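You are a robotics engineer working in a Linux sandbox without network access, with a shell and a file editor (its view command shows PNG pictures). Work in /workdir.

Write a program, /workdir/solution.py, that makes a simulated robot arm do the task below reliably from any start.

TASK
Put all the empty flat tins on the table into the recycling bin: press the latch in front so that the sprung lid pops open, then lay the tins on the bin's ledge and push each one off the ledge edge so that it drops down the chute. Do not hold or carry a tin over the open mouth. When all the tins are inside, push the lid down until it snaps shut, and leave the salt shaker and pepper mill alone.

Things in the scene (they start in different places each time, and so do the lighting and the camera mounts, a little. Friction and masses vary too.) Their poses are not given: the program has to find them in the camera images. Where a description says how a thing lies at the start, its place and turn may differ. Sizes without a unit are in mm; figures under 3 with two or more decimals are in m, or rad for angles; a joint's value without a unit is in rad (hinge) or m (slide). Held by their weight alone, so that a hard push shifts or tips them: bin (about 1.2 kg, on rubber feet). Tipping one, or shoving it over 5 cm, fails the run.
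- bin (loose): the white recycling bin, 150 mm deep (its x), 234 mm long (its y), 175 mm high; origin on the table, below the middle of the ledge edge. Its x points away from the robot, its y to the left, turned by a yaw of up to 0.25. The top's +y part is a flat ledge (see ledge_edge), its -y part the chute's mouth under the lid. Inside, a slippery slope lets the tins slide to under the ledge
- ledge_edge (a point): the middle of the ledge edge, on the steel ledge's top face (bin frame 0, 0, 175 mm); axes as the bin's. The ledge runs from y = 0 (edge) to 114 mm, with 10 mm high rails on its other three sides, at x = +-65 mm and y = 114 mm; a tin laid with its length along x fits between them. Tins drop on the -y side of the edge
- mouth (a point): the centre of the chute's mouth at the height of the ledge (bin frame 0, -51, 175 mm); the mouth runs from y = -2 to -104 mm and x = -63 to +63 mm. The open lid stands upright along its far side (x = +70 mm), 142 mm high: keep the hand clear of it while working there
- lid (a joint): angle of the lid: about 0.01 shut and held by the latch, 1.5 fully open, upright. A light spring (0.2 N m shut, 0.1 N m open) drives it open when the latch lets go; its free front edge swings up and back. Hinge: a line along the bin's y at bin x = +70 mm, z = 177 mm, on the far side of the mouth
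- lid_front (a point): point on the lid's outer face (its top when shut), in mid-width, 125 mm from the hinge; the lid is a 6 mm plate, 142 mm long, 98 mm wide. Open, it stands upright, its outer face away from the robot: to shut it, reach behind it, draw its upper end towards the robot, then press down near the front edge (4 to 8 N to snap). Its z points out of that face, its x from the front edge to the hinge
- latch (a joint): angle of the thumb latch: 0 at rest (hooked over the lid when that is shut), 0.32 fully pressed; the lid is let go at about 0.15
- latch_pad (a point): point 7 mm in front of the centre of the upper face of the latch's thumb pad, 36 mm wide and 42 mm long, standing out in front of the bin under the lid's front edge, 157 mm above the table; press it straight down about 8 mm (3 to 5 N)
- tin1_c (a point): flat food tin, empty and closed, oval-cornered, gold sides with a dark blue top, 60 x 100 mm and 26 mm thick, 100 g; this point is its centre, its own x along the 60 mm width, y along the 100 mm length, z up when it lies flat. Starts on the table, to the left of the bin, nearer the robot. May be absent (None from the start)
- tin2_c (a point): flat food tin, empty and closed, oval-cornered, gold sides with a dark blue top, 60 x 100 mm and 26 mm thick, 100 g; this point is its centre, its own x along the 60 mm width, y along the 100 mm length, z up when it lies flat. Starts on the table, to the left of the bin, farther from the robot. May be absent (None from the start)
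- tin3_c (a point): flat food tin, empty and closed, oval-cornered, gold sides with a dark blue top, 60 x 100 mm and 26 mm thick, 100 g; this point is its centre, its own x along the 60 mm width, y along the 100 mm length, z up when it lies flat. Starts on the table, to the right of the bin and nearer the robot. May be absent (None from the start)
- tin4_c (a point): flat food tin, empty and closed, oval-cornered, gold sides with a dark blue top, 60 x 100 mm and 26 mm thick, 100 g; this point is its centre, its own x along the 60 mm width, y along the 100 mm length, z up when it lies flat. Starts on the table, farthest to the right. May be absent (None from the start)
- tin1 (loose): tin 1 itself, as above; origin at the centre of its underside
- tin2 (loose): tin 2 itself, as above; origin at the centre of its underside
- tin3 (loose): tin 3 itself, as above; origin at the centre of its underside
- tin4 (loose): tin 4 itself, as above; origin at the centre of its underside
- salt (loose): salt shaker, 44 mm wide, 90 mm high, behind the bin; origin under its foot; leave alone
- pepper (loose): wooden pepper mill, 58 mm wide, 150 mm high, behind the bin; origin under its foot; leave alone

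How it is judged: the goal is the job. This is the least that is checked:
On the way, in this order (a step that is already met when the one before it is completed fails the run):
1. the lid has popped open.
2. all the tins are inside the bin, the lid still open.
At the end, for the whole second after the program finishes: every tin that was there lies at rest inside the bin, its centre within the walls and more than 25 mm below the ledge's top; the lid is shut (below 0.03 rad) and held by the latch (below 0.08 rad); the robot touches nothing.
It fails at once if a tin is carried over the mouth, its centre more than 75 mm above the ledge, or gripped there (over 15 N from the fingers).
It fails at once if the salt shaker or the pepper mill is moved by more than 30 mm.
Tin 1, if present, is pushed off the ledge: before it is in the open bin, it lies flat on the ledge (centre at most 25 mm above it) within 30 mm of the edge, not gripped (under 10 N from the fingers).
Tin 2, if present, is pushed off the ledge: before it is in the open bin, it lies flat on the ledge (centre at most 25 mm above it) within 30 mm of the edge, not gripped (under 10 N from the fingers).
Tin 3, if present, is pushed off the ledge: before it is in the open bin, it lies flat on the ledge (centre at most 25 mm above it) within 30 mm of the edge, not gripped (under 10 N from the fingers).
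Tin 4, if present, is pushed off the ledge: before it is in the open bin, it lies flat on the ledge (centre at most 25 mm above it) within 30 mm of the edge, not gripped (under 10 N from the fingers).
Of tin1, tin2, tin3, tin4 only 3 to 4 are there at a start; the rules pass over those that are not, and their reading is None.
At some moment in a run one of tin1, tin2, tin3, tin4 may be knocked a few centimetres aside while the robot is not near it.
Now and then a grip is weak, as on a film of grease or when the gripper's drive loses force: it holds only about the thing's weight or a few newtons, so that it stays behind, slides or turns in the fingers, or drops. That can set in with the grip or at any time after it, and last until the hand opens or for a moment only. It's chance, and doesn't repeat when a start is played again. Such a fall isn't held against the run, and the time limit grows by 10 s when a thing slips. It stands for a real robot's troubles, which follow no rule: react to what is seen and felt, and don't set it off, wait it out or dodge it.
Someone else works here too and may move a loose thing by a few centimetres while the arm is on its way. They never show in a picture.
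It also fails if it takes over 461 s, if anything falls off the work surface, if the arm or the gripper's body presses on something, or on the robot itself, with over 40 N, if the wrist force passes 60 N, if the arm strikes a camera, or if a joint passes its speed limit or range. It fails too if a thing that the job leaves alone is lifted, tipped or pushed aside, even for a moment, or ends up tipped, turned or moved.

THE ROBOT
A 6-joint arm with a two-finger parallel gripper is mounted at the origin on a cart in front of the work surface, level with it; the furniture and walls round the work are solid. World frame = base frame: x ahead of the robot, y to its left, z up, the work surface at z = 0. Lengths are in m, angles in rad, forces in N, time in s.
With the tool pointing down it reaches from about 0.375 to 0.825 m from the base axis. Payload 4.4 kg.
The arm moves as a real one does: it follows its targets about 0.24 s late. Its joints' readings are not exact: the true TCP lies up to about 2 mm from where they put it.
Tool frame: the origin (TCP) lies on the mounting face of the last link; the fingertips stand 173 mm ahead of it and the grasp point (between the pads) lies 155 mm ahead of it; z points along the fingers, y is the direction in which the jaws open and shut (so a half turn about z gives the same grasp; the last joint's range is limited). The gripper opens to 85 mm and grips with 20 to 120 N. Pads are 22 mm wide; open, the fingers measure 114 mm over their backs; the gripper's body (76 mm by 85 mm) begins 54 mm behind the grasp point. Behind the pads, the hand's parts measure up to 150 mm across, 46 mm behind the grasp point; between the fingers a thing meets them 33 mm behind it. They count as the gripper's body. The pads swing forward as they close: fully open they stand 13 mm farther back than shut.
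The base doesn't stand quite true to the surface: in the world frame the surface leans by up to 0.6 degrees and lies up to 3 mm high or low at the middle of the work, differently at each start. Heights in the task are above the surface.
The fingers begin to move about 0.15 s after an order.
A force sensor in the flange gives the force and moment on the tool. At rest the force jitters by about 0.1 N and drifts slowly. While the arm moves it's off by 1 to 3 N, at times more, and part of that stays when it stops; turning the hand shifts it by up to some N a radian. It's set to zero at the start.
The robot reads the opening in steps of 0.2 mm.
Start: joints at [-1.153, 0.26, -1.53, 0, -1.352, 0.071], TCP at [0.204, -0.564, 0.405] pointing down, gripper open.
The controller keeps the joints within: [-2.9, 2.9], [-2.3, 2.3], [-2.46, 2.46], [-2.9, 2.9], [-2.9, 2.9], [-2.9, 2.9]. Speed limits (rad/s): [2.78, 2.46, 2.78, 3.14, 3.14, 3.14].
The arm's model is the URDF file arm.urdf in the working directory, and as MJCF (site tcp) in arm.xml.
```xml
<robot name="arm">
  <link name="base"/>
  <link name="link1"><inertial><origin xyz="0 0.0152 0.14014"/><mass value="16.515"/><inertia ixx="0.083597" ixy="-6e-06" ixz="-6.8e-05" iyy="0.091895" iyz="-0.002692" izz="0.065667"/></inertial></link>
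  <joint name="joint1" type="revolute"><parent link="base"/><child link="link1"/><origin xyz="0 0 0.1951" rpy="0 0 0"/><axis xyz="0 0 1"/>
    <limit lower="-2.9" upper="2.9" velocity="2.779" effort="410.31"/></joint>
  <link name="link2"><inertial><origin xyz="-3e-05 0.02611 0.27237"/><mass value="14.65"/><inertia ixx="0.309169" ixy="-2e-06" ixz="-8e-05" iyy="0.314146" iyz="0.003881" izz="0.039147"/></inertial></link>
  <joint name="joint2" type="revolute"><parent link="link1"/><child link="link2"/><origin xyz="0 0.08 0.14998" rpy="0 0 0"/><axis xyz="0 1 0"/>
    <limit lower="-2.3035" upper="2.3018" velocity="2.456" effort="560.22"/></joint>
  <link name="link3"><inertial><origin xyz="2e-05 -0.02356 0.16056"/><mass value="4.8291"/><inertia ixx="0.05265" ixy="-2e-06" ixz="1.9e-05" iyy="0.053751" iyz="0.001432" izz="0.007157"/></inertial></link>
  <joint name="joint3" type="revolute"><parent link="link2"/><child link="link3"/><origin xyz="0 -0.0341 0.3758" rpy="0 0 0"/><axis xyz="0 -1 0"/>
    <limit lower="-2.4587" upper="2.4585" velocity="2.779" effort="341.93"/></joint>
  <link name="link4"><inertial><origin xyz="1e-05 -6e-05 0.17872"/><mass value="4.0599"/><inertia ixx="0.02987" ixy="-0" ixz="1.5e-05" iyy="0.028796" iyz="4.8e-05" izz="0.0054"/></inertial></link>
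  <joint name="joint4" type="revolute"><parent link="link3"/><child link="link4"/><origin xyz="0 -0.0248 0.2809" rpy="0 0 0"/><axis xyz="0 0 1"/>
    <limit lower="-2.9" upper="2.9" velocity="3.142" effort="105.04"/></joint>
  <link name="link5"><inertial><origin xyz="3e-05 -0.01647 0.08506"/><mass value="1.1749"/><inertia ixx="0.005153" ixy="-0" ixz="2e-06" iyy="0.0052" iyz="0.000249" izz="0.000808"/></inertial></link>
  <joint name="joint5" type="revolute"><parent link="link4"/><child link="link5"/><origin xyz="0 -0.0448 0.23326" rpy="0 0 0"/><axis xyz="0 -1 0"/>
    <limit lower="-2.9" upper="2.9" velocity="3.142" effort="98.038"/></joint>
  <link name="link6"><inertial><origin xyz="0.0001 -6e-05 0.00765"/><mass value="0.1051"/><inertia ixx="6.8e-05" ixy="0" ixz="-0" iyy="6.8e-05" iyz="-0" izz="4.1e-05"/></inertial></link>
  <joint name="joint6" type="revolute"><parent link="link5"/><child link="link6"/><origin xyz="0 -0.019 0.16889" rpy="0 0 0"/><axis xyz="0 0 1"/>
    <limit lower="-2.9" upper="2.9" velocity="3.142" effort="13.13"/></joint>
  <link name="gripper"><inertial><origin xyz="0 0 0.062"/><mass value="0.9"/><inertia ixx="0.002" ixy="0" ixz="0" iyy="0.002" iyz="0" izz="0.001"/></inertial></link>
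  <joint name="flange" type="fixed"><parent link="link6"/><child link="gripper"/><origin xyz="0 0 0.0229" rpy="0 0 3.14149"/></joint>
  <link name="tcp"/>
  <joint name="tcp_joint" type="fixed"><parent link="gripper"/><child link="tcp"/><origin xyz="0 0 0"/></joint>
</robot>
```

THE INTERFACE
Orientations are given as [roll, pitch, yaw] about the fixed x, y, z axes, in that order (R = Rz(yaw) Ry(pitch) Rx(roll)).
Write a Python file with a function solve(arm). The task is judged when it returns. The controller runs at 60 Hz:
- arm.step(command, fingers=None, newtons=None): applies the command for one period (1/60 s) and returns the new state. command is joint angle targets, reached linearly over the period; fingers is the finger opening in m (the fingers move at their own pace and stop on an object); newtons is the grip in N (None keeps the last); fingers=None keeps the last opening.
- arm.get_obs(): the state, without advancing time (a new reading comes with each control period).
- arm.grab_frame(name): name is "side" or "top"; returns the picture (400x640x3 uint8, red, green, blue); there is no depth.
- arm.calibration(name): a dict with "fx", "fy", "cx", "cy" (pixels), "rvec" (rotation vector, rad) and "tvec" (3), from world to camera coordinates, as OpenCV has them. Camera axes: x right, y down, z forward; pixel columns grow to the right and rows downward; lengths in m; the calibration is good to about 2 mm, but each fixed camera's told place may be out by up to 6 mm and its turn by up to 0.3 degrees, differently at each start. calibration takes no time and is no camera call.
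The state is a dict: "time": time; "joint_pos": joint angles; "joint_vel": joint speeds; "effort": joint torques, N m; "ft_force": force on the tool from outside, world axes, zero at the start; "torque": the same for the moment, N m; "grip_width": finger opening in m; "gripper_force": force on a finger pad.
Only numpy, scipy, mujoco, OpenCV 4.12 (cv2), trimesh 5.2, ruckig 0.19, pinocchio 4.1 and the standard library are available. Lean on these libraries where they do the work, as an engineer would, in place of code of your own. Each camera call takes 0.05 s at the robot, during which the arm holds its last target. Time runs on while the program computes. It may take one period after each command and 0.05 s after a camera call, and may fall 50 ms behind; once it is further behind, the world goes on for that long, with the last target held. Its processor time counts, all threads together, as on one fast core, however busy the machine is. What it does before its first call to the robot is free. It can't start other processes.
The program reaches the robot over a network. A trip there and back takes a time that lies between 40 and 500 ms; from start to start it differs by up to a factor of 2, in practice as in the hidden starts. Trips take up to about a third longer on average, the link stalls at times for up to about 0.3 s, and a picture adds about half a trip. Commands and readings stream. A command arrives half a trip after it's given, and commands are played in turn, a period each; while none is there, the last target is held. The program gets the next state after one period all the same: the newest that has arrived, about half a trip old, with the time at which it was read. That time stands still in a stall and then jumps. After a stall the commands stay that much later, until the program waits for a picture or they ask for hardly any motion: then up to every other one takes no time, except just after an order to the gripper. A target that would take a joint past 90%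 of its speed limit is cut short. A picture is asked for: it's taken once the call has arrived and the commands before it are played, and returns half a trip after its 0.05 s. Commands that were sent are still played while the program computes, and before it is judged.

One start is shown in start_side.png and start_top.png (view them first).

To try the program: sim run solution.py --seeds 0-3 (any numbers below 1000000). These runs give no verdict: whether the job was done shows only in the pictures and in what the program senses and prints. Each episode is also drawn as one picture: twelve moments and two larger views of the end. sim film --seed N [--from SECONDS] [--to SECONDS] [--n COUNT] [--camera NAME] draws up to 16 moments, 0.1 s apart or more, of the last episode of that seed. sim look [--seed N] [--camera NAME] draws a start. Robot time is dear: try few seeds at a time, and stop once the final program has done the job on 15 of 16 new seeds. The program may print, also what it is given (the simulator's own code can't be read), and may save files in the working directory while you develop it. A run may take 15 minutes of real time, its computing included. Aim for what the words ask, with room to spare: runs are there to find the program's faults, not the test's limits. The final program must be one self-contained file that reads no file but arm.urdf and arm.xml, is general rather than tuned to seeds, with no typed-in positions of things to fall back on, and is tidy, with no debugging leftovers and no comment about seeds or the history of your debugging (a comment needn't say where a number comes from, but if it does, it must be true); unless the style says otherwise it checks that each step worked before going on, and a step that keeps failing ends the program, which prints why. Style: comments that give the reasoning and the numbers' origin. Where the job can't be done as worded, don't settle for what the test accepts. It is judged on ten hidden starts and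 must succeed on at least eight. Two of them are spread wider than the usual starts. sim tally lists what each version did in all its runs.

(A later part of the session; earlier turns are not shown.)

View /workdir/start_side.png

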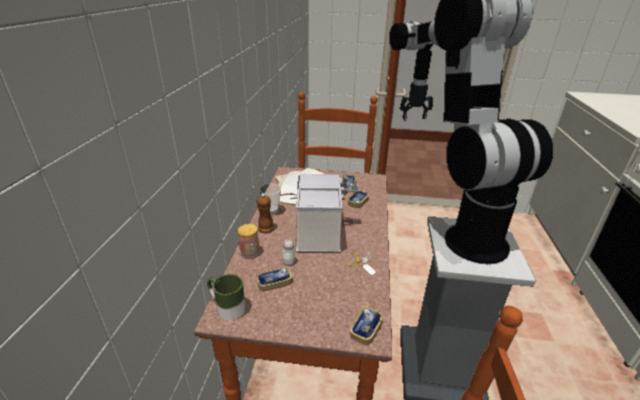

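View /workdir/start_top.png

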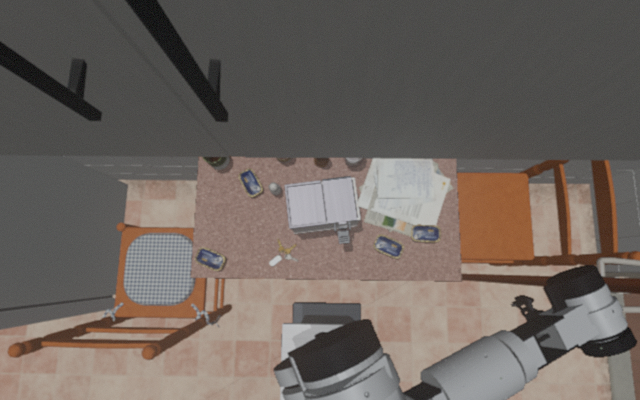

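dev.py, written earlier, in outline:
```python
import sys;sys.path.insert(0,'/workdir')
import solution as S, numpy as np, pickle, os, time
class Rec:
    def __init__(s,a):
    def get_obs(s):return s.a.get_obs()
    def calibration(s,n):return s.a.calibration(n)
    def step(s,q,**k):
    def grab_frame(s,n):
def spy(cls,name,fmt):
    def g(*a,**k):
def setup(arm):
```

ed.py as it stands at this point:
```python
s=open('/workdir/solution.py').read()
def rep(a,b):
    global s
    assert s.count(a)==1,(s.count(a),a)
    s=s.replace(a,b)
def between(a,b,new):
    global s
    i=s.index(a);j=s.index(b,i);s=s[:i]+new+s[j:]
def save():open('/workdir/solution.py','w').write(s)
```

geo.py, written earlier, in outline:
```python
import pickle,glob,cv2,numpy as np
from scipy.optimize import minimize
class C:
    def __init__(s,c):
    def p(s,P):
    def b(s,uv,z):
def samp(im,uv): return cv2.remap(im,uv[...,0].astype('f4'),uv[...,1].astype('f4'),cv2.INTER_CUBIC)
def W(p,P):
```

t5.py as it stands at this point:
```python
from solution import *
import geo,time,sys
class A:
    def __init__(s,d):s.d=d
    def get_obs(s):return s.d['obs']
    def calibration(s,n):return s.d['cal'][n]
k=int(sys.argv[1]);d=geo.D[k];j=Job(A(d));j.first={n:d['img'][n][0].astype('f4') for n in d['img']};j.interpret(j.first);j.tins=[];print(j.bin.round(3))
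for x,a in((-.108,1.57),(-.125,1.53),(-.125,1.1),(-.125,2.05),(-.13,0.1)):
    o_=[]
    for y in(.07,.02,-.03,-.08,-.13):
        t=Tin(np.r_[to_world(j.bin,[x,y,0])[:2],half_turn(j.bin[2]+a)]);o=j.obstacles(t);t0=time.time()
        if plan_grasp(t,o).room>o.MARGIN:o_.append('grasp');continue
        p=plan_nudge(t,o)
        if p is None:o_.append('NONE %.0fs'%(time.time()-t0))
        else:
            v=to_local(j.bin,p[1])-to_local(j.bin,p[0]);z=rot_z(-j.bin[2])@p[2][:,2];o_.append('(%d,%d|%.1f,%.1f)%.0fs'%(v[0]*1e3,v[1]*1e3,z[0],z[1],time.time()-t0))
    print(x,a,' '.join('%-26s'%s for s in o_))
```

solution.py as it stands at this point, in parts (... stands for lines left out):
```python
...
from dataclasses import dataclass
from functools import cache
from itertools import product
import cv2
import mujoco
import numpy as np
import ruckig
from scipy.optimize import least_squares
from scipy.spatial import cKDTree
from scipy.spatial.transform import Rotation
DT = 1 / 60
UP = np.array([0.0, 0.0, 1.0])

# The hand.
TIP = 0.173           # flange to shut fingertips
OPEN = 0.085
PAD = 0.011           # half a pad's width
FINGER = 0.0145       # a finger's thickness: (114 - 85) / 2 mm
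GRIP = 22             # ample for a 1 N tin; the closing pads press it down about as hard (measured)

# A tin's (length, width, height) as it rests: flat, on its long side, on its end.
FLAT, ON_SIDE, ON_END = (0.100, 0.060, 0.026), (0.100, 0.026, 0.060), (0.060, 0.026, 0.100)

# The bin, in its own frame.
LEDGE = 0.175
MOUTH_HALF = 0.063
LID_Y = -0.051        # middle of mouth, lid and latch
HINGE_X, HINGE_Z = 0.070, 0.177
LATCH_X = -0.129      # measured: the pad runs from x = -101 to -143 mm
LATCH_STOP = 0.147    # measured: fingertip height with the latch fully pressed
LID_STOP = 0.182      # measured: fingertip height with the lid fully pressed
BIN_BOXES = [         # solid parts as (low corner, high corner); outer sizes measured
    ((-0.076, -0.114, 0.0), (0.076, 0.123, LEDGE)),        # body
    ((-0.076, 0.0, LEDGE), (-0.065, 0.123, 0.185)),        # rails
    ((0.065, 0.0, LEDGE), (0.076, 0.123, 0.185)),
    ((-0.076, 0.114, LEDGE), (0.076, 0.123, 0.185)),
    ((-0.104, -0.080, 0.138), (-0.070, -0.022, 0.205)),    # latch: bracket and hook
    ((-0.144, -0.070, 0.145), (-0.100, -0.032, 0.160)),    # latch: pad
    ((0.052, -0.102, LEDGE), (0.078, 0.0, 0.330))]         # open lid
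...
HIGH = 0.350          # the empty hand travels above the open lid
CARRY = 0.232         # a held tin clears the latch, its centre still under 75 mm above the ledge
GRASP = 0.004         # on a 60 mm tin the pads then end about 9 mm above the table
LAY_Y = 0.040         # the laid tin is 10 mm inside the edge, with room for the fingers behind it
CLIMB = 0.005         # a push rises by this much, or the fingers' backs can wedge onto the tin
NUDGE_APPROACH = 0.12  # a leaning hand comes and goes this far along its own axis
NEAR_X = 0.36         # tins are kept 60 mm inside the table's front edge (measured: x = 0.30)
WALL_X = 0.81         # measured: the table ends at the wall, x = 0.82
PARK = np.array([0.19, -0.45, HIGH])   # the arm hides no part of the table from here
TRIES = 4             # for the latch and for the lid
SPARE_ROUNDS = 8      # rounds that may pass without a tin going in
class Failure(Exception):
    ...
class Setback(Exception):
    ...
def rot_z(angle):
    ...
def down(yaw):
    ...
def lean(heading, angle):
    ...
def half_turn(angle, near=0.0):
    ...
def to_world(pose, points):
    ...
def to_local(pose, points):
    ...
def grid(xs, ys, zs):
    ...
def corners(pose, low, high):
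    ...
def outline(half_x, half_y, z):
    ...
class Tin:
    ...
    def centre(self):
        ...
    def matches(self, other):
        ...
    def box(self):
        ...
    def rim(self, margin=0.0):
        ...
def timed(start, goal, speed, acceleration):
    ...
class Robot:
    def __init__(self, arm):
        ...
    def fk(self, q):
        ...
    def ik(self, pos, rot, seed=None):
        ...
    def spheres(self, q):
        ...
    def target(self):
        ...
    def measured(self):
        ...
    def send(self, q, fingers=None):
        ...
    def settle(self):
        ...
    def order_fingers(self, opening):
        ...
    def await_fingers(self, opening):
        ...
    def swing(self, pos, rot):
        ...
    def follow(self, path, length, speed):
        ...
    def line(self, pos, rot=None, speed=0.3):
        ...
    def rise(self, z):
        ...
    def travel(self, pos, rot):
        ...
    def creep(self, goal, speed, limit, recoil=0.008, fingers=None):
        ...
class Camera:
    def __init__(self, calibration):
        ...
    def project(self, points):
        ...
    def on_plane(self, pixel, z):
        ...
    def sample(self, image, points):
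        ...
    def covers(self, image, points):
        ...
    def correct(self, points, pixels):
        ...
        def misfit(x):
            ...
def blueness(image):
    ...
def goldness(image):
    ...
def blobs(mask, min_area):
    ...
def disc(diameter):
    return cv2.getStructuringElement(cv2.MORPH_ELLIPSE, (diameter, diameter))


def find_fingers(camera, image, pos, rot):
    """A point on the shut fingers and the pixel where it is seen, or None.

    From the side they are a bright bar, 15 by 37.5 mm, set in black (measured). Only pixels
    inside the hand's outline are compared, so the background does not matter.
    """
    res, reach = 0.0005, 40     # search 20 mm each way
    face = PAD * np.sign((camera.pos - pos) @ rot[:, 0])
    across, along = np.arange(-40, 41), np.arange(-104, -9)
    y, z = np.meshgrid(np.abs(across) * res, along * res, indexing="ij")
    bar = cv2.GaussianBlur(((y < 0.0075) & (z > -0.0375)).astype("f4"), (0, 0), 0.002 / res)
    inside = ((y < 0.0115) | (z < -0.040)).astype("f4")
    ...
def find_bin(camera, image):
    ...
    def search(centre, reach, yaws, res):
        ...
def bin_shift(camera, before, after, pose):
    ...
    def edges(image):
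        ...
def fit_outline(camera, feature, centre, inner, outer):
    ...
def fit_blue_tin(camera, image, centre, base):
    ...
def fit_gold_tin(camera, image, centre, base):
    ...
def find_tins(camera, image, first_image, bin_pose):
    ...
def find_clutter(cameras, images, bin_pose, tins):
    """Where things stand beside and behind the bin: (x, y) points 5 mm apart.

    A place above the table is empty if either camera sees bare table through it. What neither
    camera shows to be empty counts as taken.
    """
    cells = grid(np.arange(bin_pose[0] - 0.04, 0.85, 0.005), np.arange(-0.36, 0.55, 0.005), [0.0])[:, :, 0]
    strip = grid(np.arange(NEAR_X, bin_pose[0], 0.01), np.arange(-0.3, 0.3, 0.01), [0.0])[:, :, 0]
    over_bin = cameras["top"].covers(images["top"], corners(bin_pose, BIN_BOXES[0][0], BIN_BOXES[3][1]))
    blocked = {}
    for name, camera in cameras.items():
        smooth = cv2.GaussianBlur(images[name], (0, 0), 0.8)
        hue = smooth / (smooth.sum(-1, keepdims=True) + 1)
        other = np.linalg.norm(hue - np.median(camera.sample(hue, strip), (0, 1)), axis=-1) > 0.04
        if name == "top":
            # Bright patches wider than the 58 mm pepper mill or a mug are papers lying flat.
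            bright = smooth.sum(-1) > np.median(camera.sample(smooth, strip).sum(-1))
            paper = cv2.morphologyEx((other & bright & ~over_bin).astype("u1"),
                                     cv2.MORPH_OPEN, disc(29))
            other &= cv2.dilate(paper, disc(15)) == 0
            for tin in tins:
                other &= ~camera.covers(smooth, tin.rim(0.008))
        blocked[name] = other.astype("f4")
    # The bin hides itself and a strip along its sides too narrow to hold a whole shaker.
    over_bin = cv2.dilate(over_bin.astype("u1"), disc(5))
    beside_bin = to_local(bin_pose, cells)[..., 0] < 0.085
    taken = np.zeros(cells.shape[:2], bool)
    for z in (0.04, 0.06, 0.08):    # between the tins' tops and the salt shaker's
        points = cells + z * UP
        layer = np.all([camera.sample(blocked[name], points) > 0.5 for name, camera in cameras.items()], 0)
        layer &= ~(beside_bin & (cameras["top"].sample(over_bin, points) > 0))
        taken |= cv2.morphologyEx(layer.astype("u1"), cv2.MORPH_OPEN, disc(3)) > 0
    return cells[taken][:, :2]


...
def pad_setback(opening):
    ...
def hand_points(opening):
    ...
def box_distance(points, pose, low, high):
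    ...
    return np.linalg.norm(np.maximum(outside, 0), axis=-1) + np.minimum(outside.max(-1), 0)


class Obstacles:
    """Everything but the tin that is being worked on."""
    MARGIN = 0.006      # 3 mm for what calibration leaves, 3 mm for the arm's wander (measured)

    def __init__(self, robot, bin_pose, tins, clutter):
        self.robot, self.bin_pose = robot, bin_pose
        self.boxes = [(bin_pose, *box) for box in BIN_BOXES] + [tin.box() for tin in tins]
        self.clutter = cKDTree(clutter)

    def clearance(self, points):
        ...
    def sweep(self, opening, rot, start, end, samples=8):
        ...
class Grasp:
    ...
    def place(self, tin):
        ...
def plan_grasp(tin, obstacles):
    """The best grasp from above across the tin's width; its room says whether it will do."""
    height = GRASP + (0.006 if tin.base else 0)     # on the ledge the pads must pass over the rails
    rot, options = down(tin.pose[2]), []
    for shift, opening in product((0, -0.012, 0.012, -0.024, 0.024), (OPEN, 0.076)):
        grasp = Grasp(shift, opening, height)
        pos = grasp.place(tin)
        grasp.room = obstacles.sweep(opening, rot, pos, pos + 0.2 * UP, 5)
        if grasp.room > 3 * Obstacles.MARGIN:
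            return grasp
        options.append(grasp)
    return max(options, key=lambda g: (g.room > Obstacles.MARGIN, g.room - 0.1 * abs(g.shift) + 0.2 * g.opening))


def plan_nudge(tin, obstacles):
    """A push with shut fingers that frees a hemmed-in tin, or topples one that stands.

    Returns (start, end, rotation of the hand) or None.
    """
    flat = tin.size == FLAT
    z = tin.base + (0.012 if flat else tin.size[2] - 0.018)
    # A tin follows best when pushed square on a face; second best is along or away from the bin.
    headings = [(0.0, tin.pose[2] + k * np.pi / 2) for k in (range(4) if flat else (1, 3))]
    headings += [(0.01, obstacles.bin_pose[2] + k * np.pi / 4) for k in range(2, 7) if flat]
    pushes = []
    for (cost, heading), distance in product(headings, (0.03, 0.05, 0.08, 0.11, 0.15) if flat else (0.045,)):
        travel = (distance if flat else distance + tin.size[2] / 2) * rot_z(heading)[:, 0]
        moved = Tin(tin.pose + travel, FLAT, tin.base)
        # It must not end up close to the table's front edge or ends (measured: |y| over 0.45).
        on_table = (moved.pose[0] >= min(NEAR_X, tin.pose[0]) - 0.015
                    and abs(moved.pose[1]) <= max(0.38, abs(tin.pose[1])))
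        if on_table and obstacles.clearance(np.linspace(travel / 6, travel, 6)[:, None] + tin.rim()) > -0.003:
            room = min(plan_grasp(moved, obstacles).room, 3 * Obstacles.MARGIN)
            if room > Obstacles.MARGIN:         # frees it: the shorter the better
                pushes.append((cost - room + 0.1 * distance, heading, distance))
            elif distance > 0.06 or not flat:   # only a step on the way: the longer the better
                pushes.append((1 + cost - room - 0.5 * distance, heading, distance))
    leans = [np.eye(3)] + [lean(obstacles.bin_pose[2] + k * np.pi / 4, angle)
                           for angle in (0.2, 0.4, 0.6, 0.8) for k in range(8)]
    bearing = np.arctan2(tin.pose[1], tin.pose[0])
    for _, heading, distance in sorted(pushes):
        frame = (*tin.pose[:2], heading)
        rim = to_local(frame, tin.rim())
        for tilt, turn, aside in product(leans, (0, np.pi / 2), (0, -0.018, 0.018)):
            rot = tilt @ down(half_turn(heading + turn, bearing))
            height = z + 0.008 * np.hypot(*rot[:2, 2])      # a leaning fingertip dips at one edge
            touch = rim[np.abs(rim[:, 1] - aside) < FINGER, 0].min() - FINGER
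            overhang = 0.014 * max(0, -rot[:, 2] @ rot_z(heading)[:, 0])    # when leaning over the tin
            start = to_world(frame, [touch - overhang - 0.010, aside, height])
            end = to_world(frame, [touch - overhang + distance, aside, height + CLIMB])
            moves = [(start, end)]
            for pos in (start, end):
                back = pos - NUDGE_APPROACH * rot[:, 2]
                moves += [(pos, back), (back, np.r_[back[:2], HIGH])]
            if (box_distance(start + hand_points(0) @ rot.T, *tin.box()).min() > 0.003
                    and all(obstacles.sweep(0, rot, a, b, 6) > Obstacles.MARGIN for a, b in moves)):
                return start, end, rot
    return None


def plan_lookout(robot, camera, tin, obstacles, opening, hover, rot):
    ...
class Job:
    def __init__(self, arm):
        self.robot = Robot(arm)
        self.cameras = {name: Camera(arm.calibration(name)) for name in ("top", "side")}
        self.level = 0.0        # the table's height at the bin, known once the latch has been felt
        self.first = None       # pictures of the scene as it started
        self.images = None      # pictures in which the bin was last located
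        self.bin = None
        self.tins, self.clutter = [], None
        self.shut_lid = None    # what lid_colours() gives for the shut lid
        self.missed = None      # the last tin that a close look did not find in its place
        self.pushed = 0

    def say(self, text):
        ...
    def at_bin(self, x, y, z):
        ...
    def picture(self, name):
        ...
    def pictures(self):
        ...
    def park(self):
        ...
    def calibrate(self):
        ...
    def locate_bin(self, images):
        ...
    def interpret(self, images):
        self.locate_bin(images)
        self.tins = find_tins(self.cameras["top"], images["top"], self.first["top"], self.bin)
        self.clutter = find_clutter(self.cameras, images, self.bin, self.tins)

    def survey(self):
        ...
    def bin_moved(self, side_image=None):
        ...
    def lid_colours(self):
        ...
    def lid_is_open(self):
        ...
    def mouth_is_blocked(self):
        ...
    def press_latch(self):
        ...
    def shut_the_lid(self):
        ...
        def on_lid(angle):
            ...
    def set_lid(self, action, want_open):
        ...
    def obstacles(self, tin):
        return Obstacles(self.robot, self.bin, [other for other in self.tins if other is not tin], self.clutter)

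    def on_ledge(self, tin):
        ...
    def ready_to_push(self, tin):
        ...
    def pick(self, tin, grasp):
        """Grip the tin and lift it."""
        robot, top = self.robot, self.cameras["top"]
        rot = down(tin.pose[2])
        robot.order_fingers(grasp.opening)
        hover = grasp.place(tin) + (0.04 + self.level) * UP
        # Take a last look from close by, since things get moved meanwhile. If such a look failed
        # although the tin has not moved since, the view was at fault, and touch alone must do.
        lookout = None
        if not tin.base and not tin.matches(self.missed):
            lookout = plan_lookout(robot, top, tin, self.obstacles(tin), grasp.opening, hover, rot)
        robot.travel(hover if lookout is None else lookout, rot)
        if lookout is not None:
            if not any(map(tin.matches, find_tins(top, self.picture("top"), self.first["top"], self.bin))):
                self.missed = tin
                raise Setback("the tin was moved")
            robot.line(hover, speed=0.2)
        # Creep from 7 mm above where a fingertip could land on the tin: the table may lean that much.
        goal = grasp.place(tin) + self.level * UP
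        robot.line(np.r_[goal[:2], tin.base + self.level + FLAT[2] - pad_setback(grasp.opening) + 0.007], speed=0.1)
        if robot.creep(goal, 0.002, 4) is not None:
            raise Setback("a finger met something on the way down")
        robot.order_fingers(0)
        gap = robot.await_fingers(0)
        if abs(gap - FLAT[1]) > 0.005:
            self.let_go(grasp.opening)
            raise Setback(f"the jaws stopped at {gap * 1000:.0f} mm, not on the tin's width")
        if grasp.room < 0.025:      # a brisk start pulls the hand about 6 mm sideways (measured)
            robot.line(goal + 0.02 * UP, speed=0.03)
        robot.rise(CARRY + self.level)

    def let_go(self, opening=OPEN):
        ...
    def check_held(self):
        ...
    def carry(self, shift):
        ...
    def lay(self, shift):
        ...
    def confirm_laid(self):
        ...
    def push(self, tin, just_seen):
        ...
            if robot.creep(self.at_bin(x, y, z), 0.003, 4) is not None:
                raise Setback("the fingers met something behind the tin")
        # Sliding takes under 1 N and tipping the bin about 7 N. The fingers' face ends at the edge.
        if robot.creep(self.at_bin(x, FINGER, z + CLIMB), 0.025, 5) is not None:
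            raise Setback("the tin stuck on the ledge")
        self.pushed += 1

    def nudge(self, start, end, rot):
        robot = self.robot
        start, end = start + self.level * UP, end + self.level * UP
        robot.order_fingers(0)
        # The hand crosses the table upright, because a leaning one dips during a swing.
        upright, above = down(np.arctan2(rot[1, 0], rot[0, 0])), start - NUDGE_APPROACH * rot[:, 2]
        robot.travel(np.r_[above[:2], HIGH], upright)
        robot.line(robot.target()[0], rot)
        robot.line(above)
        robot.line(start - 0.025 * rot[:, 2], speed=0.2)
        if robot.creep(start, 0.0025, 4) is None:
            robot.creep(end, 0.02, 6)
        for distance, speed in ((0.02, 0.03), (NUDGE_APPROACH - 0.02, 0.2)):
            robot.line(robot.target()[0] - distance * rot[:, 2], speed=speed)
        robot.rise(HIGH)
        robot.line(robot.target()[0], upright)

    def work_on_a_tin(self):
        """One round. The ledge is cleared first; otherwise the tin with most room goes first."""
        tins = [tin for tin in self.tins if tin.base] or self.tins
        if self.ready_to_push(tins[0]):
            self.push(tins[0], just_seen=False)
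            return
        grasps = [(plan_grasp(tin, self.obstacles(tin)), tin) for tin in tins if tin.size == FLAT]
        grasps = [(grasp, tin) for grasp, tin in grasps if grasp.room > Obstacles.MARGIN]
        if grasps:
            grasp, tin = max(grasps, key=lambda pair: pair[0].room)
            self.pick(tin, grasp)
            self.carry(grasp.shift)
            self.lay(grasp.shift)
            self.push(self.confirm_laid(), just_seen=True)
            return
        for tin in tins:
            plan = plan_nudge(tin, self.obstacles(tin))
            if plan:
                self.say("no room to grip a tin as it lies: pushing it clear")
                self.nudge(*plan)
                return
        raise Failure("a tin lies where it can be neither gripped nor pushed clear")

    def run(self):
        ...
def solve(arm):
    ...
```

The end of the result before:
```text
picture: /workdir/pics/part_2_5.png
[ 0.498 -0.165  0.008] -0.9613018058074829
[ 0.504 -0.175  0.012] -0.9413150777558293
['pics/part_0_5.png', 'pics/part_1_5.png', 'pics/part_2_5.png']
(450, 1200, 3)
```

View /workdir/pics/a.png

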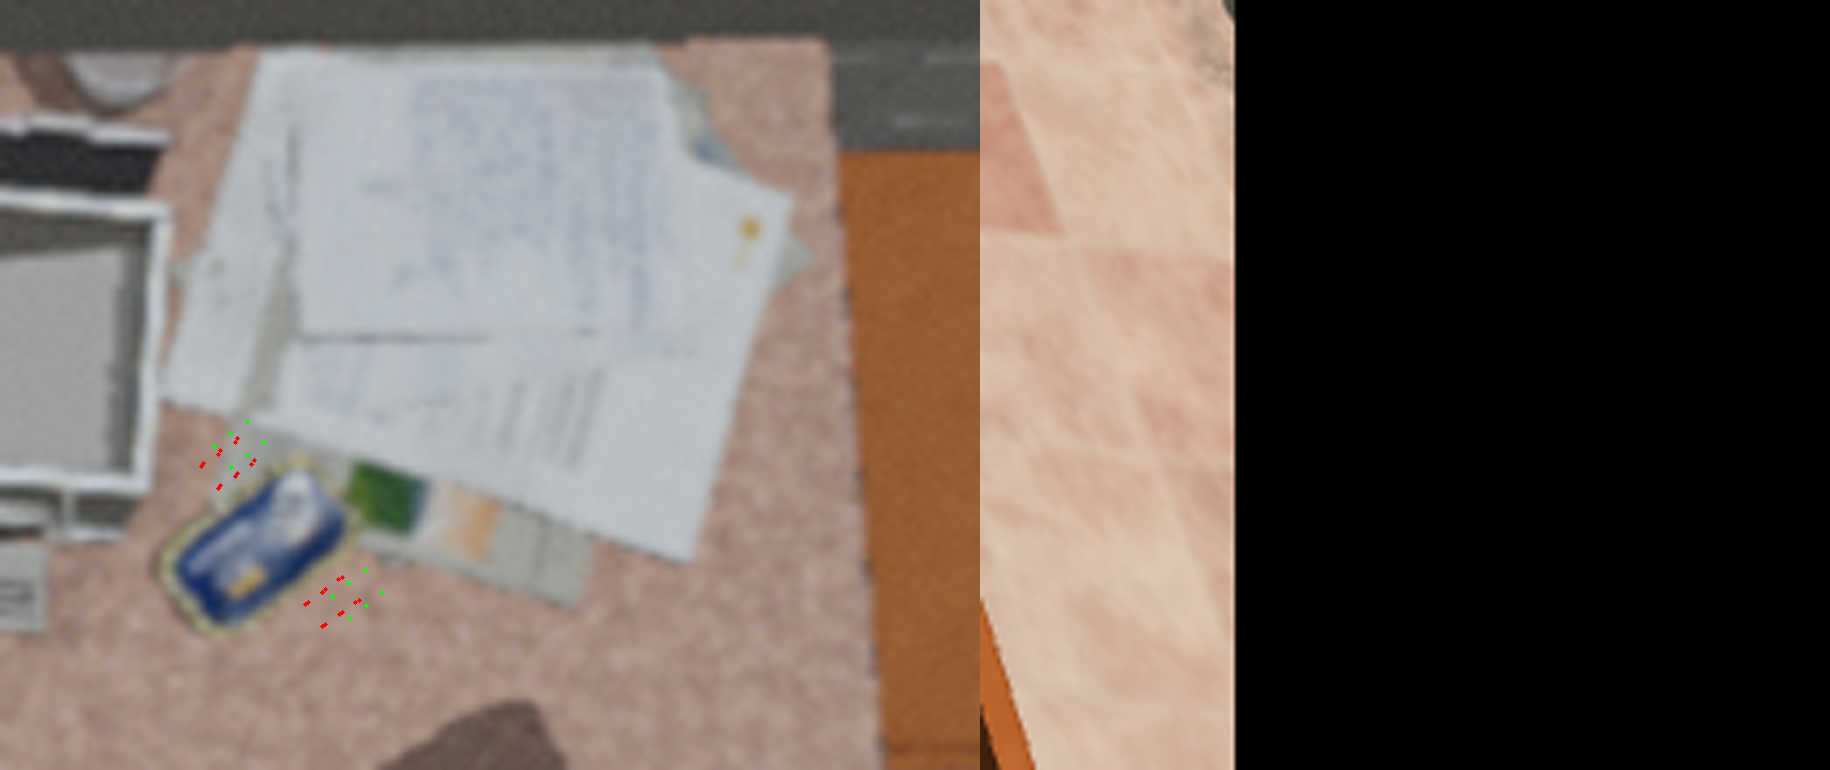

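```bash
cd /workdir; cat > probe.py <<'E'
import sys;sys.path.insert(0,'/workdir')
import dev,solution as S,numpy as np
def solve(arm):
    r,job=dev.setup(arm);R=job.robot;A=np.array;R.order_fingers(0)
    def vert(x,y):
        R.line(A([x,y,.06]));R.line(A([x,y,.034]));h=R.creep(A([x,y,.006]),.003,3);print('vert',x,y,h,R.obs['torque']);R.line(A([x,y,.06]))
    R.travel(A([.6,-.28,.06]),S.down(np.pi/2));vert(.6,-.28)
    for y in(-.15,-.26,-.37):
        R.line(A([.515,y,.06]));R.line(A([.515,y,.03]))
        if R.creep(A([.515,y,.012]),.003,3) is None:print('horiz',y,R.creep(A([.58,y,.014]),.005,3))
        R.rise(.06)
    R.travel(A([.41,.165,.06]),S.down(np.pi/2));vert(.41,.165)
    job.park();job.first=job.pictures();job.interpret(job.first);print([t.pose for t in job.tins])
    t=min(job.tins,key=lambda t:abs(t.pose[1]+.25));x,y=t.pose[:2]
    R.travel(A([x-.065,y,.014]),S.down(np.pi/2));R.line(A([.46,y,.017]),speed=.03);print('push',R.creep(A([.53,y,.02]),.006,5));job.survey();print([t.pose for t in job.tins])
E
time sim run probe.py --seeds 3
```

```text
seed 3: ran (100.63 s, 1.64 s of it while the program computed)
  peaks (forces smoothed over 0.04 s; joint_speed as a share of its limit): {'wrist_N': 24.39, 'joint_speed': 0.43}; upsets: ['tin4 knocked at 56.3 s']
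  printed:
    /workdir/data/r19685
             creep 11.6 0.0240
    vert 0.6 -0.28 [ 0.6   -0.28   0.024] [-0.028 -0.202  0.044]
             creep 25.4 0.0123
    horiz -0.15 [ 0.527 -0.15   0.012]
             creep 39.6 0.0122
    horiz -0.26 [ 0.527 -0.26   0.012]
             creep 54.4 0.0123
    horiz -0.37 [ 0.527 -0.37   0.012]
    vert 0.41 0.165 None [-0.036  0.041  0.029]
    [array([0.557, 0.364, 1.2  ]), array([0.413, 0.298, 1.48 ]), array([ 0.401, -0.3  ,  1.16 ]), array([ 0.404, -0.178, -1.582])]
             creep 91.6 0.0172
    push [ 0.469 -0.3    0.017]
    [array([0.557, 0.364, 1.2  ]), array([ 0.503, -0.279, -1.402]), array([0.414, 0.298, 1.48 ]), array([ 0.404, -0.177, -1.562])]
seed 3 drawn, picture: /workdir/pics/film_23_3.png
1 run

real	2m22.876s
user	0m0.042s
sys	0m0.016s
```

```bash
cd /workdir; python - <<'E'
from ed import *
rep('''    """Where things stand beside and behind the bin: (x, y) points 5 mm apart.
''','''    """Where things stand beside and behind the bin, and where papers lie: (x, y) points 5 mm apart.
''')
rep("are papers lying flat.","are low piles of paper.")
rep("""            other &= cv2.dilate(paper, disc(15)) == 0
""","""            paper = cv2.dilate(paper, disc(15))
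            other &= paper == 0
""")
rep("    return cells[taken][:, :2]\n",'    return cells[taken][:, :2], cells[cameras["top"].sample(paper, cells) > 0][:, :2]\n')
rep("""    def __init__(self, robot, bin_pose, tins, clutter):""","""    def __init__(self, robot, bin_pose, boxes, clutter, papers):""")
rep("""+ [tin.box() for tin in tins]
        self.clutter = cKDTree(clutter)
""","""+ boxes
        self.clutter, self.papers = cKDTree(clutter), cKDTree(papers)
""")
between("    headings = [(0.0, tin.pose[2]","        frame = (*tin.pose[:2], heading)",'''    headings = [(0.0, tin.pose[2] + k * np.pi / 2) for k in (range(4) if flat else (1, 3))]
    if flat:
        headings += [(0.005, tin.pose[2] + end + slant) for end in (0, np.pi) for slant in (-0.45, 0.45)]
        headings += [(0.01, obstacles.bin_pose[2] + k * np.pi / 4) for k in range(2, 7)]
    pushes = []
    for (cost, heading), distance in product(headings, (0.04, 0.07, 0.10, 0.14) if flat else (0.045,)):
        # A flat tin falls about 10 mm short of the fingers' travel (measured).
        travel = (distance - 0.01 if flat else distance + tin.size[2] / 2) * rot_z(heading)[:, 0]
        moved = Tin(tin.pose + travel, FLAT, tin.base)
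        # It must not end up close to the table's front edge or ends (measured: |y| over 0.45).
        on_table = (moved.pose[0] >= min(NEAR_X, tin.pose[0]) - 0.015
                    and abs(moved.pose[1]) <= max(0.38, abs(tin.pose[1])))
        into_papers = travel[0] > -0.02 and obstacles.papers.query(moved.rim()[:, :2])[0].min() < 0.005
        swept = np.linspace(travel / 6, travel, 6)[:, None] + tin.rim()
        if on_table and not into_papers and obstacles.clearance(swept) > -0.003:
            room = min(plan_grasp(moved, obstacles).room, Obstacles.AMPLE)
            if room > 2 * Obstacles.MARGIN:     # frees it, even if it strays a little
                pushes.append((cost - room + 0.05 * distance, heading, distance))
            elif distance > 0.06 or not flat:   # only a step on the way: the longer the better
                pushes.append((1 + cost - room - 0.2 * distance, heading, distance))
    # Ways to hold the hand, the upright and centred ones first: pushing off centre turns the tin.
    holds = sorted((angle + 25 * abs(aside), angle, obstacles.bin_pose[2] + k * np.pi / 4, aside, turn)
                   for angle in (0, 0.2, 0.4, 0.6, 0.8) for k in range(8 if angle else 1)
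                   for aside in (0, -0.018, 0.018) for turn in (0, np.pi / 2))
    bearing = np.arctan2(tin.pose[1], tin.pose[0])
    for _, heading, distance in sorted(pushes):
''')
between("        for tilt, turn, aside in product(leans","            height = z +",'''        for _, angle, towards, aside, turn in holds:
            rot = lean(towards, angle) @ down(half_turn(heading + turn, bearing))
''')
rep("second best is along or away from the bin.","next on its end at a slant, then\n    # along or away from the bin.")
rep("""(measured)

    def __init__(self, robot, bin_pose""","""(measured)
    AMPLE = 0.025       # more room than this is no better

    def __init__(self, robot, bin_pose""")
rep("if grasp.room > 3 * Obstacles.MARGIN:","if grasp.room > Obstacles.AMPLE:")
rep("if grasp.room < 0.025:     ","if grasp.room < Obstacles.AMPLE:")
rep("""        self.tins, self.clutter = [], None
""","""        self.tins, self.clutter, self.papers = [], None, None
        self.felt = []          # boxes for low things that only the fingers have found
""")
rep("self.clutter = find_clutter","self.clutter, self.papers = find_clutter")
rep("""        return Obstacles(self.robot, self.bin, [other for other in self.tins if other is not tin], self.clutter)
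""",'''        boxes = [other.box() for other in self.tins if other is not tin] + self.felt
        return Obstacles(self.robot, self.bin, boxes, self.clutter, self.papers)

    def note_touch(self, tin):
        """A fingertip came down on something beside the tin. If that was over papers, remember it.

        Loose sheets and the solid pile behind them look alike, so only touch finds the pile's
        front. It lies between the tin and the far side of the fingers, and is about as high as a tin.
        """
        pos, rot = self.robot.measured()
        hand = hand_points(OPEN if self.robot.obs["grip_width"] > 0.01 else 0)
        tips = pos + hand[hand[:, 2] > -0.02] @ rot.T
        far = tips[tips[:, 0].argmax()]
        if self.obstacles(tin).papers.query(far[:2])[0] < 0.01:
            front = max(far[0] - 0.02, tin.rim()[:, 0].max() + 0.004)
            self.felt.append(((front, far[1], 0), (0, -0.12, 0), (0.2, 0.12, 0.03)))
''')
rep("""            raise Setback("a finger met something on the way down")""","""            self.note_touch(tin)
            raise Setback("a finger met something on the way down")""")
rep("def nudge(self, start, end, rot)","def nudge(self, tin, start, end, rot)")
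rep("self.nudge(*plan)","self.nudge(tin, *plan)")
rep("""        robot.line(start - 0.025 * rot[:, 2], speed=0.2)
""","""        robot.line(start - 0.020 / -rot[2, 2] * -rot[:, 2] * -1, speed=0.2)
""")
rep("start - 0.020 / -rot[2, 2] * -rot[:, 2] * -1, speed=0.2)","start + 0.020 * rot[:, 2] / rot[2, 2], speed=0.2)     # just above a tin's height")
rep("""            robot.creep(end, 0.02, 6)
""","""            robot.creep(end, 0.02, 6)
        else:
            self.say("the fingers met something on the way down")
            self.note_touch(tin)
""")
save()
E
cat > t6.py <<'E'
from solution import *
import geo,time,sys
np.set_printoptions(precision=3,suppress=True)
class A:
    def __init__(s,d):s.d=d
    def get_obs(s):return s.d['obs']
    def calibration(s,n):return s.d['cal'][n]
d=geo.D[3];j=Job(A(d));j.first={n:d['img'][n][0].astype('f4') for n in d['img']};j.interpret(j.first);j.tins=[];print(j.bin,len(j.papers),j.papers.min(0),j.papers.max(0))
for y in(-.16,-.27,-.39):
  for a in(1.57,1.3,1.9,2.2,1.0):
    for gap in(0,.015):
        t=Tin(np.array([0,y,half_turn(a,-.3)]));t.pose[0]=.538-gap-t.rim()[:,0].max();j.felt=[];g=plan_grasp(t,j.obstacles(t))
        j.robot.obs=dict(joint_pos=j.robot.ik(g.place(t),down(t.pose[2])),grip_width=g.opening);j.note_touch(t);o=j.obstacles(t);g=plan_grasp(t,o)
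        if g.room>o.MARGIN:print(t.pose,gap,j.felt and round(j.felt[0][0][0],3),'grasp',g.shift,g.opening);continue
        t0=time.time();p=plan_nudge(t,o);print(t.pose,gap,j.felt and round(j.felt[0][0][0],3),p and (p[0],p[1]-p[0],p[2][:,2]),round(time.time()-t0))
E
OMP_NUM_THREADS=1 python t6.py > o1.txt & for k in 5 8 4; do OMP_NUM_THREADS=1 python t5.py $k > o$k.txt & done; wait; cat o1.txt o5.txt o8.txt o4.txt
```

```text
[0.551 0.1   0.04 ] 2146 [ 0.511 -0.36 ] [ 0.761 -0.125]
[ 0.508 -0.16  -1.572] 0 0.545 None 1
[ 0.493 -0.16  -1.572] 0.015 0.53 None 2
[ 0.502 -0.16  -1.842] 0 0.542 None 0
[ 0.487 -0.16  -1.842] 0.015 0.527 None 2
[ 0.5   -0.16  -1.242] 0 0.542 None 0
[ 0.485 -0.16  -1.242] 0.015 0.527 None 2
[ 0.493 -0.16  -0.942] 0 [] None 0
[ 0.478 -0.16  -0.942] 0.015 [] (array([ 0.52 , -0.224,  0.017]), array([-0.11 ,  0.102,  0.005]), array([ 0.383,  0.415, -0.825])) 2
[ 0.494 -0.16   1.   ] 0 0.542 None 0
[ 0.479 -0.16   1.   ] 0.015 0.527 None 3
[ 0.508 -0.27  -1.572] 0 0.545 None 4
[ 0.493 -0.27  -1.572] 0.015 0.53 (array([ 0.511, -0.35 ,  0.018]), array([-0.035,  0.072,  0.005]), array([ 0.717,  0.029, -0.697])) 5
[ 0.502 -0.27  -1.842] 0 0.542 None 5
[ 0.487 -0.27  -1.842] 0.015 0.527 None 5
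[ 0.5   -0.27  -1.242] 0 0.542 (array([ 0.507, -0.346,  0.012]), array([-0.048,  0.142,  0.005]), array([ 0.,  0., -1.])) 4
[ 0.485 -0.27  -1.242] 0.015 0.527 (array([ 0.492, -0.346,  0.012]), array([-0.048,  0.142,  0.005]), array([ 0.,  0., -1.])) 2
[ 0.493 -0.27  -0.942] 0 0.542 grasp -0.024 0.076
[ 0.478 -0.27  -0.942] 0.015 0.527 grasp -0.012 0.076
[ 0.494 -0.27   1.   ] 0 0.542 grasp -0.024 0.076
[ 0.479 -0.27   1.   ] 0.015 0.527 grasp -0.024 0.076
[ 0.508 -0.39  -1.572] 0 [] grasp 0 0.085
[ 0.493 -0.39  -1.572] 0.015 [] grasp 0 0.085
[ 0.502 -0.39  -1.842] 0 [] grasp 0 0.085
[ 0.487 -0.39  -1.842] 0.015 [] grasp 0 0.085
[ 0.5   -0.39  -1.242] 0 [] grasp 0 0.085
[ 0.485 -0.39  -1.242] 0.015 [] grasp 0 0.085
[ 0.493 -0.39  -0.942] 0 0.542 grasp -0.024 0.076
[ 0.478 -0.39  -0.942] 0.015 0.527 grasp -0.024 0.076
[ 0.494 -0.39   1.   ] 0 [] grasp 0 0.085
[ 0.479 -0.39   1.   ] 0.015 [] grasp 0 0.085
[ 0.583  0.015 -0.112]
-0.108 1.57 (0,109|0.4,-0.4)1s         (0,-109|0.4,-0.4)7s        NONE 8s                    (-106,106|0.0,0.6)3s       grasp                     
-0.125 1.53 (4,109|0.3,-0.3)1s         (-6,-149|-0.0,-0.7)4s      (-43,100|0.0,0.7)3s        (-59,137|0.0,0.7)3s        grasp                     
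-0.125 1.1 (3,149|0.3,-0.3)2s         (-3,-149|-0.0,-0.7)3s      (-36,-71|0.3,-0.3)4s       (-1,-49|-0.0,-0.7)4s       grasp                     
-0.125 2.05 (-36,70|0.4,-0.4)1s        (4,-149|-0.0,-0.7)6s       (-50,97|0.0,0.7)1s         (69,-133|0.1,0.1)1s        (36,-70|0.3,0.3)1s        
-0.13 0.1 grasp                      (0,80|-0.0,-0.6)3s         (0,-150|0.2,-0.0)4s        (10,-109|0.3,0.3)1s        (-49,-4|0.0,0.4)0s        
[0.576 0.136 0.144]
-0.108 1.57 (0,109|0.4,-0.4)1s         (0,-109|0.4,-0.4)6s        (0,79|0.5,0.5)8s           (-106,106|0.3,0.3)3s       grasp                     
-0.125 1.53 (4,109|0.3,-0.3)1s         (-6,-149|-0.0,-0.7)4s      (-43,100|0.0,0.7)4s        (-59,137|0.2,-0.0)3s       grasp                     
-0.125 1.1 (3,149|0.3,-0.3)1s         (-68,-133|0.3,0.3)1s       (-36,-71|0.3,-0.3)5s       (-1,-49|-0.0,-0.7)5s       grasp                     
-0.125 2.05 (-36,70|0.4,-0.4)1s        (4,-149|-0.0,-0.7)6s       (-50,97|0.0,0.7)1s         (-69,133|0.3,0.3)1s        (36,-70|0.3,0.3)1s        
-0.13 0.1 grasp                      (0,80|-0.0,-0.6)3s         (-10,109|0.3,0.3)1s        (10,-109|0.4,0.4)1s        (-49,-4|0.0,0.4)0s        
[ 0.547  0.131 -0.208]
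-0.108 1.57 (0,109|0.4,-0.4)1s         (0,149|0.5,-0.5)2s         (0,-149|0.5,-0.5)1s        (0,-79|0.5,-0.5)2s         grasp                     
-0.125 1.53 (4,109|0.3,-0.3)1s         (6,149|0.4,-0.4)1s         (-6,-149|0.5,-0.5)1s       (-3,-79|0.5,-0.5)1s        grasp                     
-0.125 1.1 (3,149|0.3,-0.3)2s         (-68,-133|0.3,-0.3)2s      (-49,-98|0.3,-0.3)1s       (-36,-71|0.4,-0.4)1s       grasp                     
-0.125 2.05 (-36,70|0.4,-0.4)1s        (-50,97|0.5,-0.5)1s        (-50,97|0.0,0.7)1s         (69,-133|0.0,0.6)1s        (36,-70|0.0,0.4)1s        
-0.13 0.1 grasp                      (-7,79|0.4,-0.4)1s         (-14,149|0.5,-0.5)1s       (10,-109|0.0,0.7)1s        (-49,-4|0.0,0.4)0s
```

```bash
cd /workdir; python - <<'E'
from ed import *
rep("for aside in (0, -0.018, 0.018) for turn","for aside in (0, -0.018, 0.018, -0.03, 0.03) for turn")
rep('''    return cells[taken][:, :2], cells[cameras["top"].sample(paper, cells) > 0][:, :2]''','''    table = grid(np.arange(NEAR_X, WALL_X, 0.005), np.arange(-0.5, 0.5, 0.005), [0.0])[:, :, 0]
    return cells[taken][:, :2], table[cameras["top"].sample(paper, table) > 0][:, :2]''')
rep("            if (box_distance(start + hand_points(0) @ rot.T, *tin.box()).min() > 0.003\n","            hand = hand_points(0) @ rot.T\n            if (obstacles.clearance(start + hand) > Obstacles.MARGIN\n                    and box_distance(start + hand, *tin.box()).min() > 0.003\n")
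save()
E
OMP_NUM_THREADS=1 python t6.py > o1.txt & for k in 5 8; do OMP_NUM_THREADS=1 python t5.py $k > o$k.txt & done; wait; cat o1.txt o5.txt o8.txt
```

```text
[0.551 0.1   0.04 ] 3298 [ 0.36 -0.46] [0.76  0.495]
[ 0.508 -0.16  -1.572] 0 0.545 None 1
[ 0.493 -0.16  -1.572] 0.015 0.53 None 1
[ 0.502 -0.16  -1.842] 0 0.542 None 0
[ 0.487 -0.16  -1.842] 0.015 0.527 None 1
[ 0.5   -0.16  -1.242] 0 0.542 None 0
[ 0.485 -0.16  -1.242] 0.015 0.527 None 1
[ 0.493 -0.16  -0.942] 0 [] None 0
[ 0.478 -0.16  -0.942] 0.015 [] (array([ 0.505, -0.103,  0.014]), array([-0.121, -0.088,  0.005]), array([ 0.146, -0.135, -0.98 ])) 0
[ 0.494 -0.16   1.   ] 0 0.542 None 0
[ 0.479 -0.16   1.   ] 0.015 0.527 (array([ 0.501, -0.221,  0.015]), array([-0.081,  0.075,  0.005]), array([ 0.264,  0.286, -0.921])) 1
[ 0.508 -0.27  -1.572] 0 0.545 None 3
[ 0.493 -0.27  -1.572] 0.015 0.53 (array([ 0.497, -0.347,  0.012]), array([-0.048,  0.099,  0.005]), array([ 0.,  0., -1.])) 3
[ 0.502 -0.27  -1.842] 0 0.542 None 4
[ 0.487 -0.27  -1.842] 0.015 0.527 (array([ 0.478, -0.19 ,  0.015]), array([-0.029, -0.106,  0.005]), array([ 0.389,  0.016, -0.921])) 1
[ 0.5   -0.27  -1.242] 0 0.542 (array([ 0.507, -0.346,  0.012]), array([-0.048,  0.142,  0.005]), array([ 0.,  0., -1.])) 2
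[ 0.485 -0.27  -1.242] 0.015 0.527 (array([ 0.492, -0.346,  0.012]), array([-0.048,  0.142,  0.005]), array([ 0.,  0., -1.])) 1
[ 0.493 -0.27  -0.942] 0 0.542 grasp -0.024 0.076
[ 0.478 -0.27  -0.942] 0.015 0.527 grasp -0.012 0.076
[ 0.494 -0.27   1.   ] 0 0.542 grasp -0.024 0.076
[ 0.479 -0.27   1.   ] 0.015 0.527 grasp -0.024 0.076
[ 0.508 -0.39  -1.572] 0 0.545 (array([ 0.512, -0.467,  0.012]), array([-0.048,  0.099,  0.005]), array([ 0.,  0., -1.])) 1
[ 0.493 -0.39  -1.572] 0.015 0.53 (array([ 0.497, -0.467,  0.012]), array([-0.048,  0.099,  0.005]), array([ 0.,  0., -1.])) 1
[ 0.502 -0.39  -1.842] 0 0.542 (array([ 0.515, -0.464,  0.012]), array([-0.027,  0.148,  0.005]), array([ 0.,  0., -1.])) 1
[ 0.487 -0.39  -1.842] 0.015 0.527 (array([ 0.5  , -0.464,  0.012]), array([-0.027,  0.148,  0.005]), array([ 0.,  0., -1.])) 1
[ 0.5   -0.39  -1.242] 0 0.542 (array([ 0.507, -0.466,  0.012]), array([-0.036,  0.104,  0.005]), array([ 0.,  0., -1.])) 0
[ 0.485 -0.39  -1.242] 0.015 0.527 (array([ 0.492, -0.466,  0.012]), array([-0.036,  0.104,  0.005]), array([ 0.,  0., -1.])) 0
[ 0.493 -0.39  -0.942] 0 0.542 grasp -0.024 0.076
[ 0.478 -0.39  -0.942] 0.015 0.527 grasp -0.024 0.076
[ 0.494 -0.39   1.   ] 0 0.542 grasp -0.024 0.076
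[ 0.479 -0.39   1.   ] 0.015 0.527 grasp -0.024 0.076
[ 0.583  0.015 -0.112]
-0.108 1.57 (0,109|0.4,-0.4)0s         (0,-149|-0.0,-0.7)3s       (-47,99|0.0,0.7)3s         (-106,106|0.0,0.6)3s       grasp                     
-0.125 1.53 (4,109|0.3,-0.3)1s         (6,149|-0.0,-0.6)1s        (-6,-149|0.2,-0.0)1s       (-3,-79|-0.0,-0.7)1s       grasp                     
-0.125 1.1 (-87,-66|0.3,-0.3)1s       (-68,-133|0.1,0.1)1s       (-2,-109|-0.0,-0.7)1s      (-2,-109|0.1,-0.1)2s       grasp                     
-0.125 2.05 (-36,70|0.4,-0.4)0s        (-4,149|-0.0,-0.6)2s       (-50,97|0.0,0.7)1s         (-69,133|0.1,0.1)1s        (36,-70|0.3,0.3)0s        
-0.13 0.1 grasp                      (-7,79|-0.0,-0.4)1s        (-14,149|0.1,0.1)1s        (10,-109|0.3,0.3)1s        (-49,-4|0.0,0.4)0s        
[0.576 0.136 0.144]
-0.108 1.57 (0,109|0.4,-0.4)1s         (0,-149|-0.0,-0.7)3s       (-47,99|0.0,0.7)3s         (-106,106|0.3,0.3)3s       grasp                     
-0.125 1.53 (4,109|0.3,-0.3)1s         (6,149|0.3,0.3)1s          (-6,-149|0.2,-0.0)1s       (-3,-79|-0.0,-0.7)1s       grasp                     
-0.125 1.1 (-87,-66|0.3,-0.3)1s       (-68,-133|0.3,0.3)1s       (-68,-133|0.1,-0.1)1s      (-2,-109|0.1,-0.1)2s       grasp                     
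-0.125 2.05 (-36,70|0.4,-0.4)0s        (-4,149|-0.0,-0.6)2s       (-50,97|0.3,0.3)1s         (-69,133|0.3,0.3)1s        (36,-70|0.3,0.3)1s        
-0.13 0.1 grasp                      (-7,79|-0.0,-0.4)1s        (-14,149|0.1,0.1)1s        (10,-109|0.4,0.4)1s        (-49,-4|0.0,0.4)0s
```

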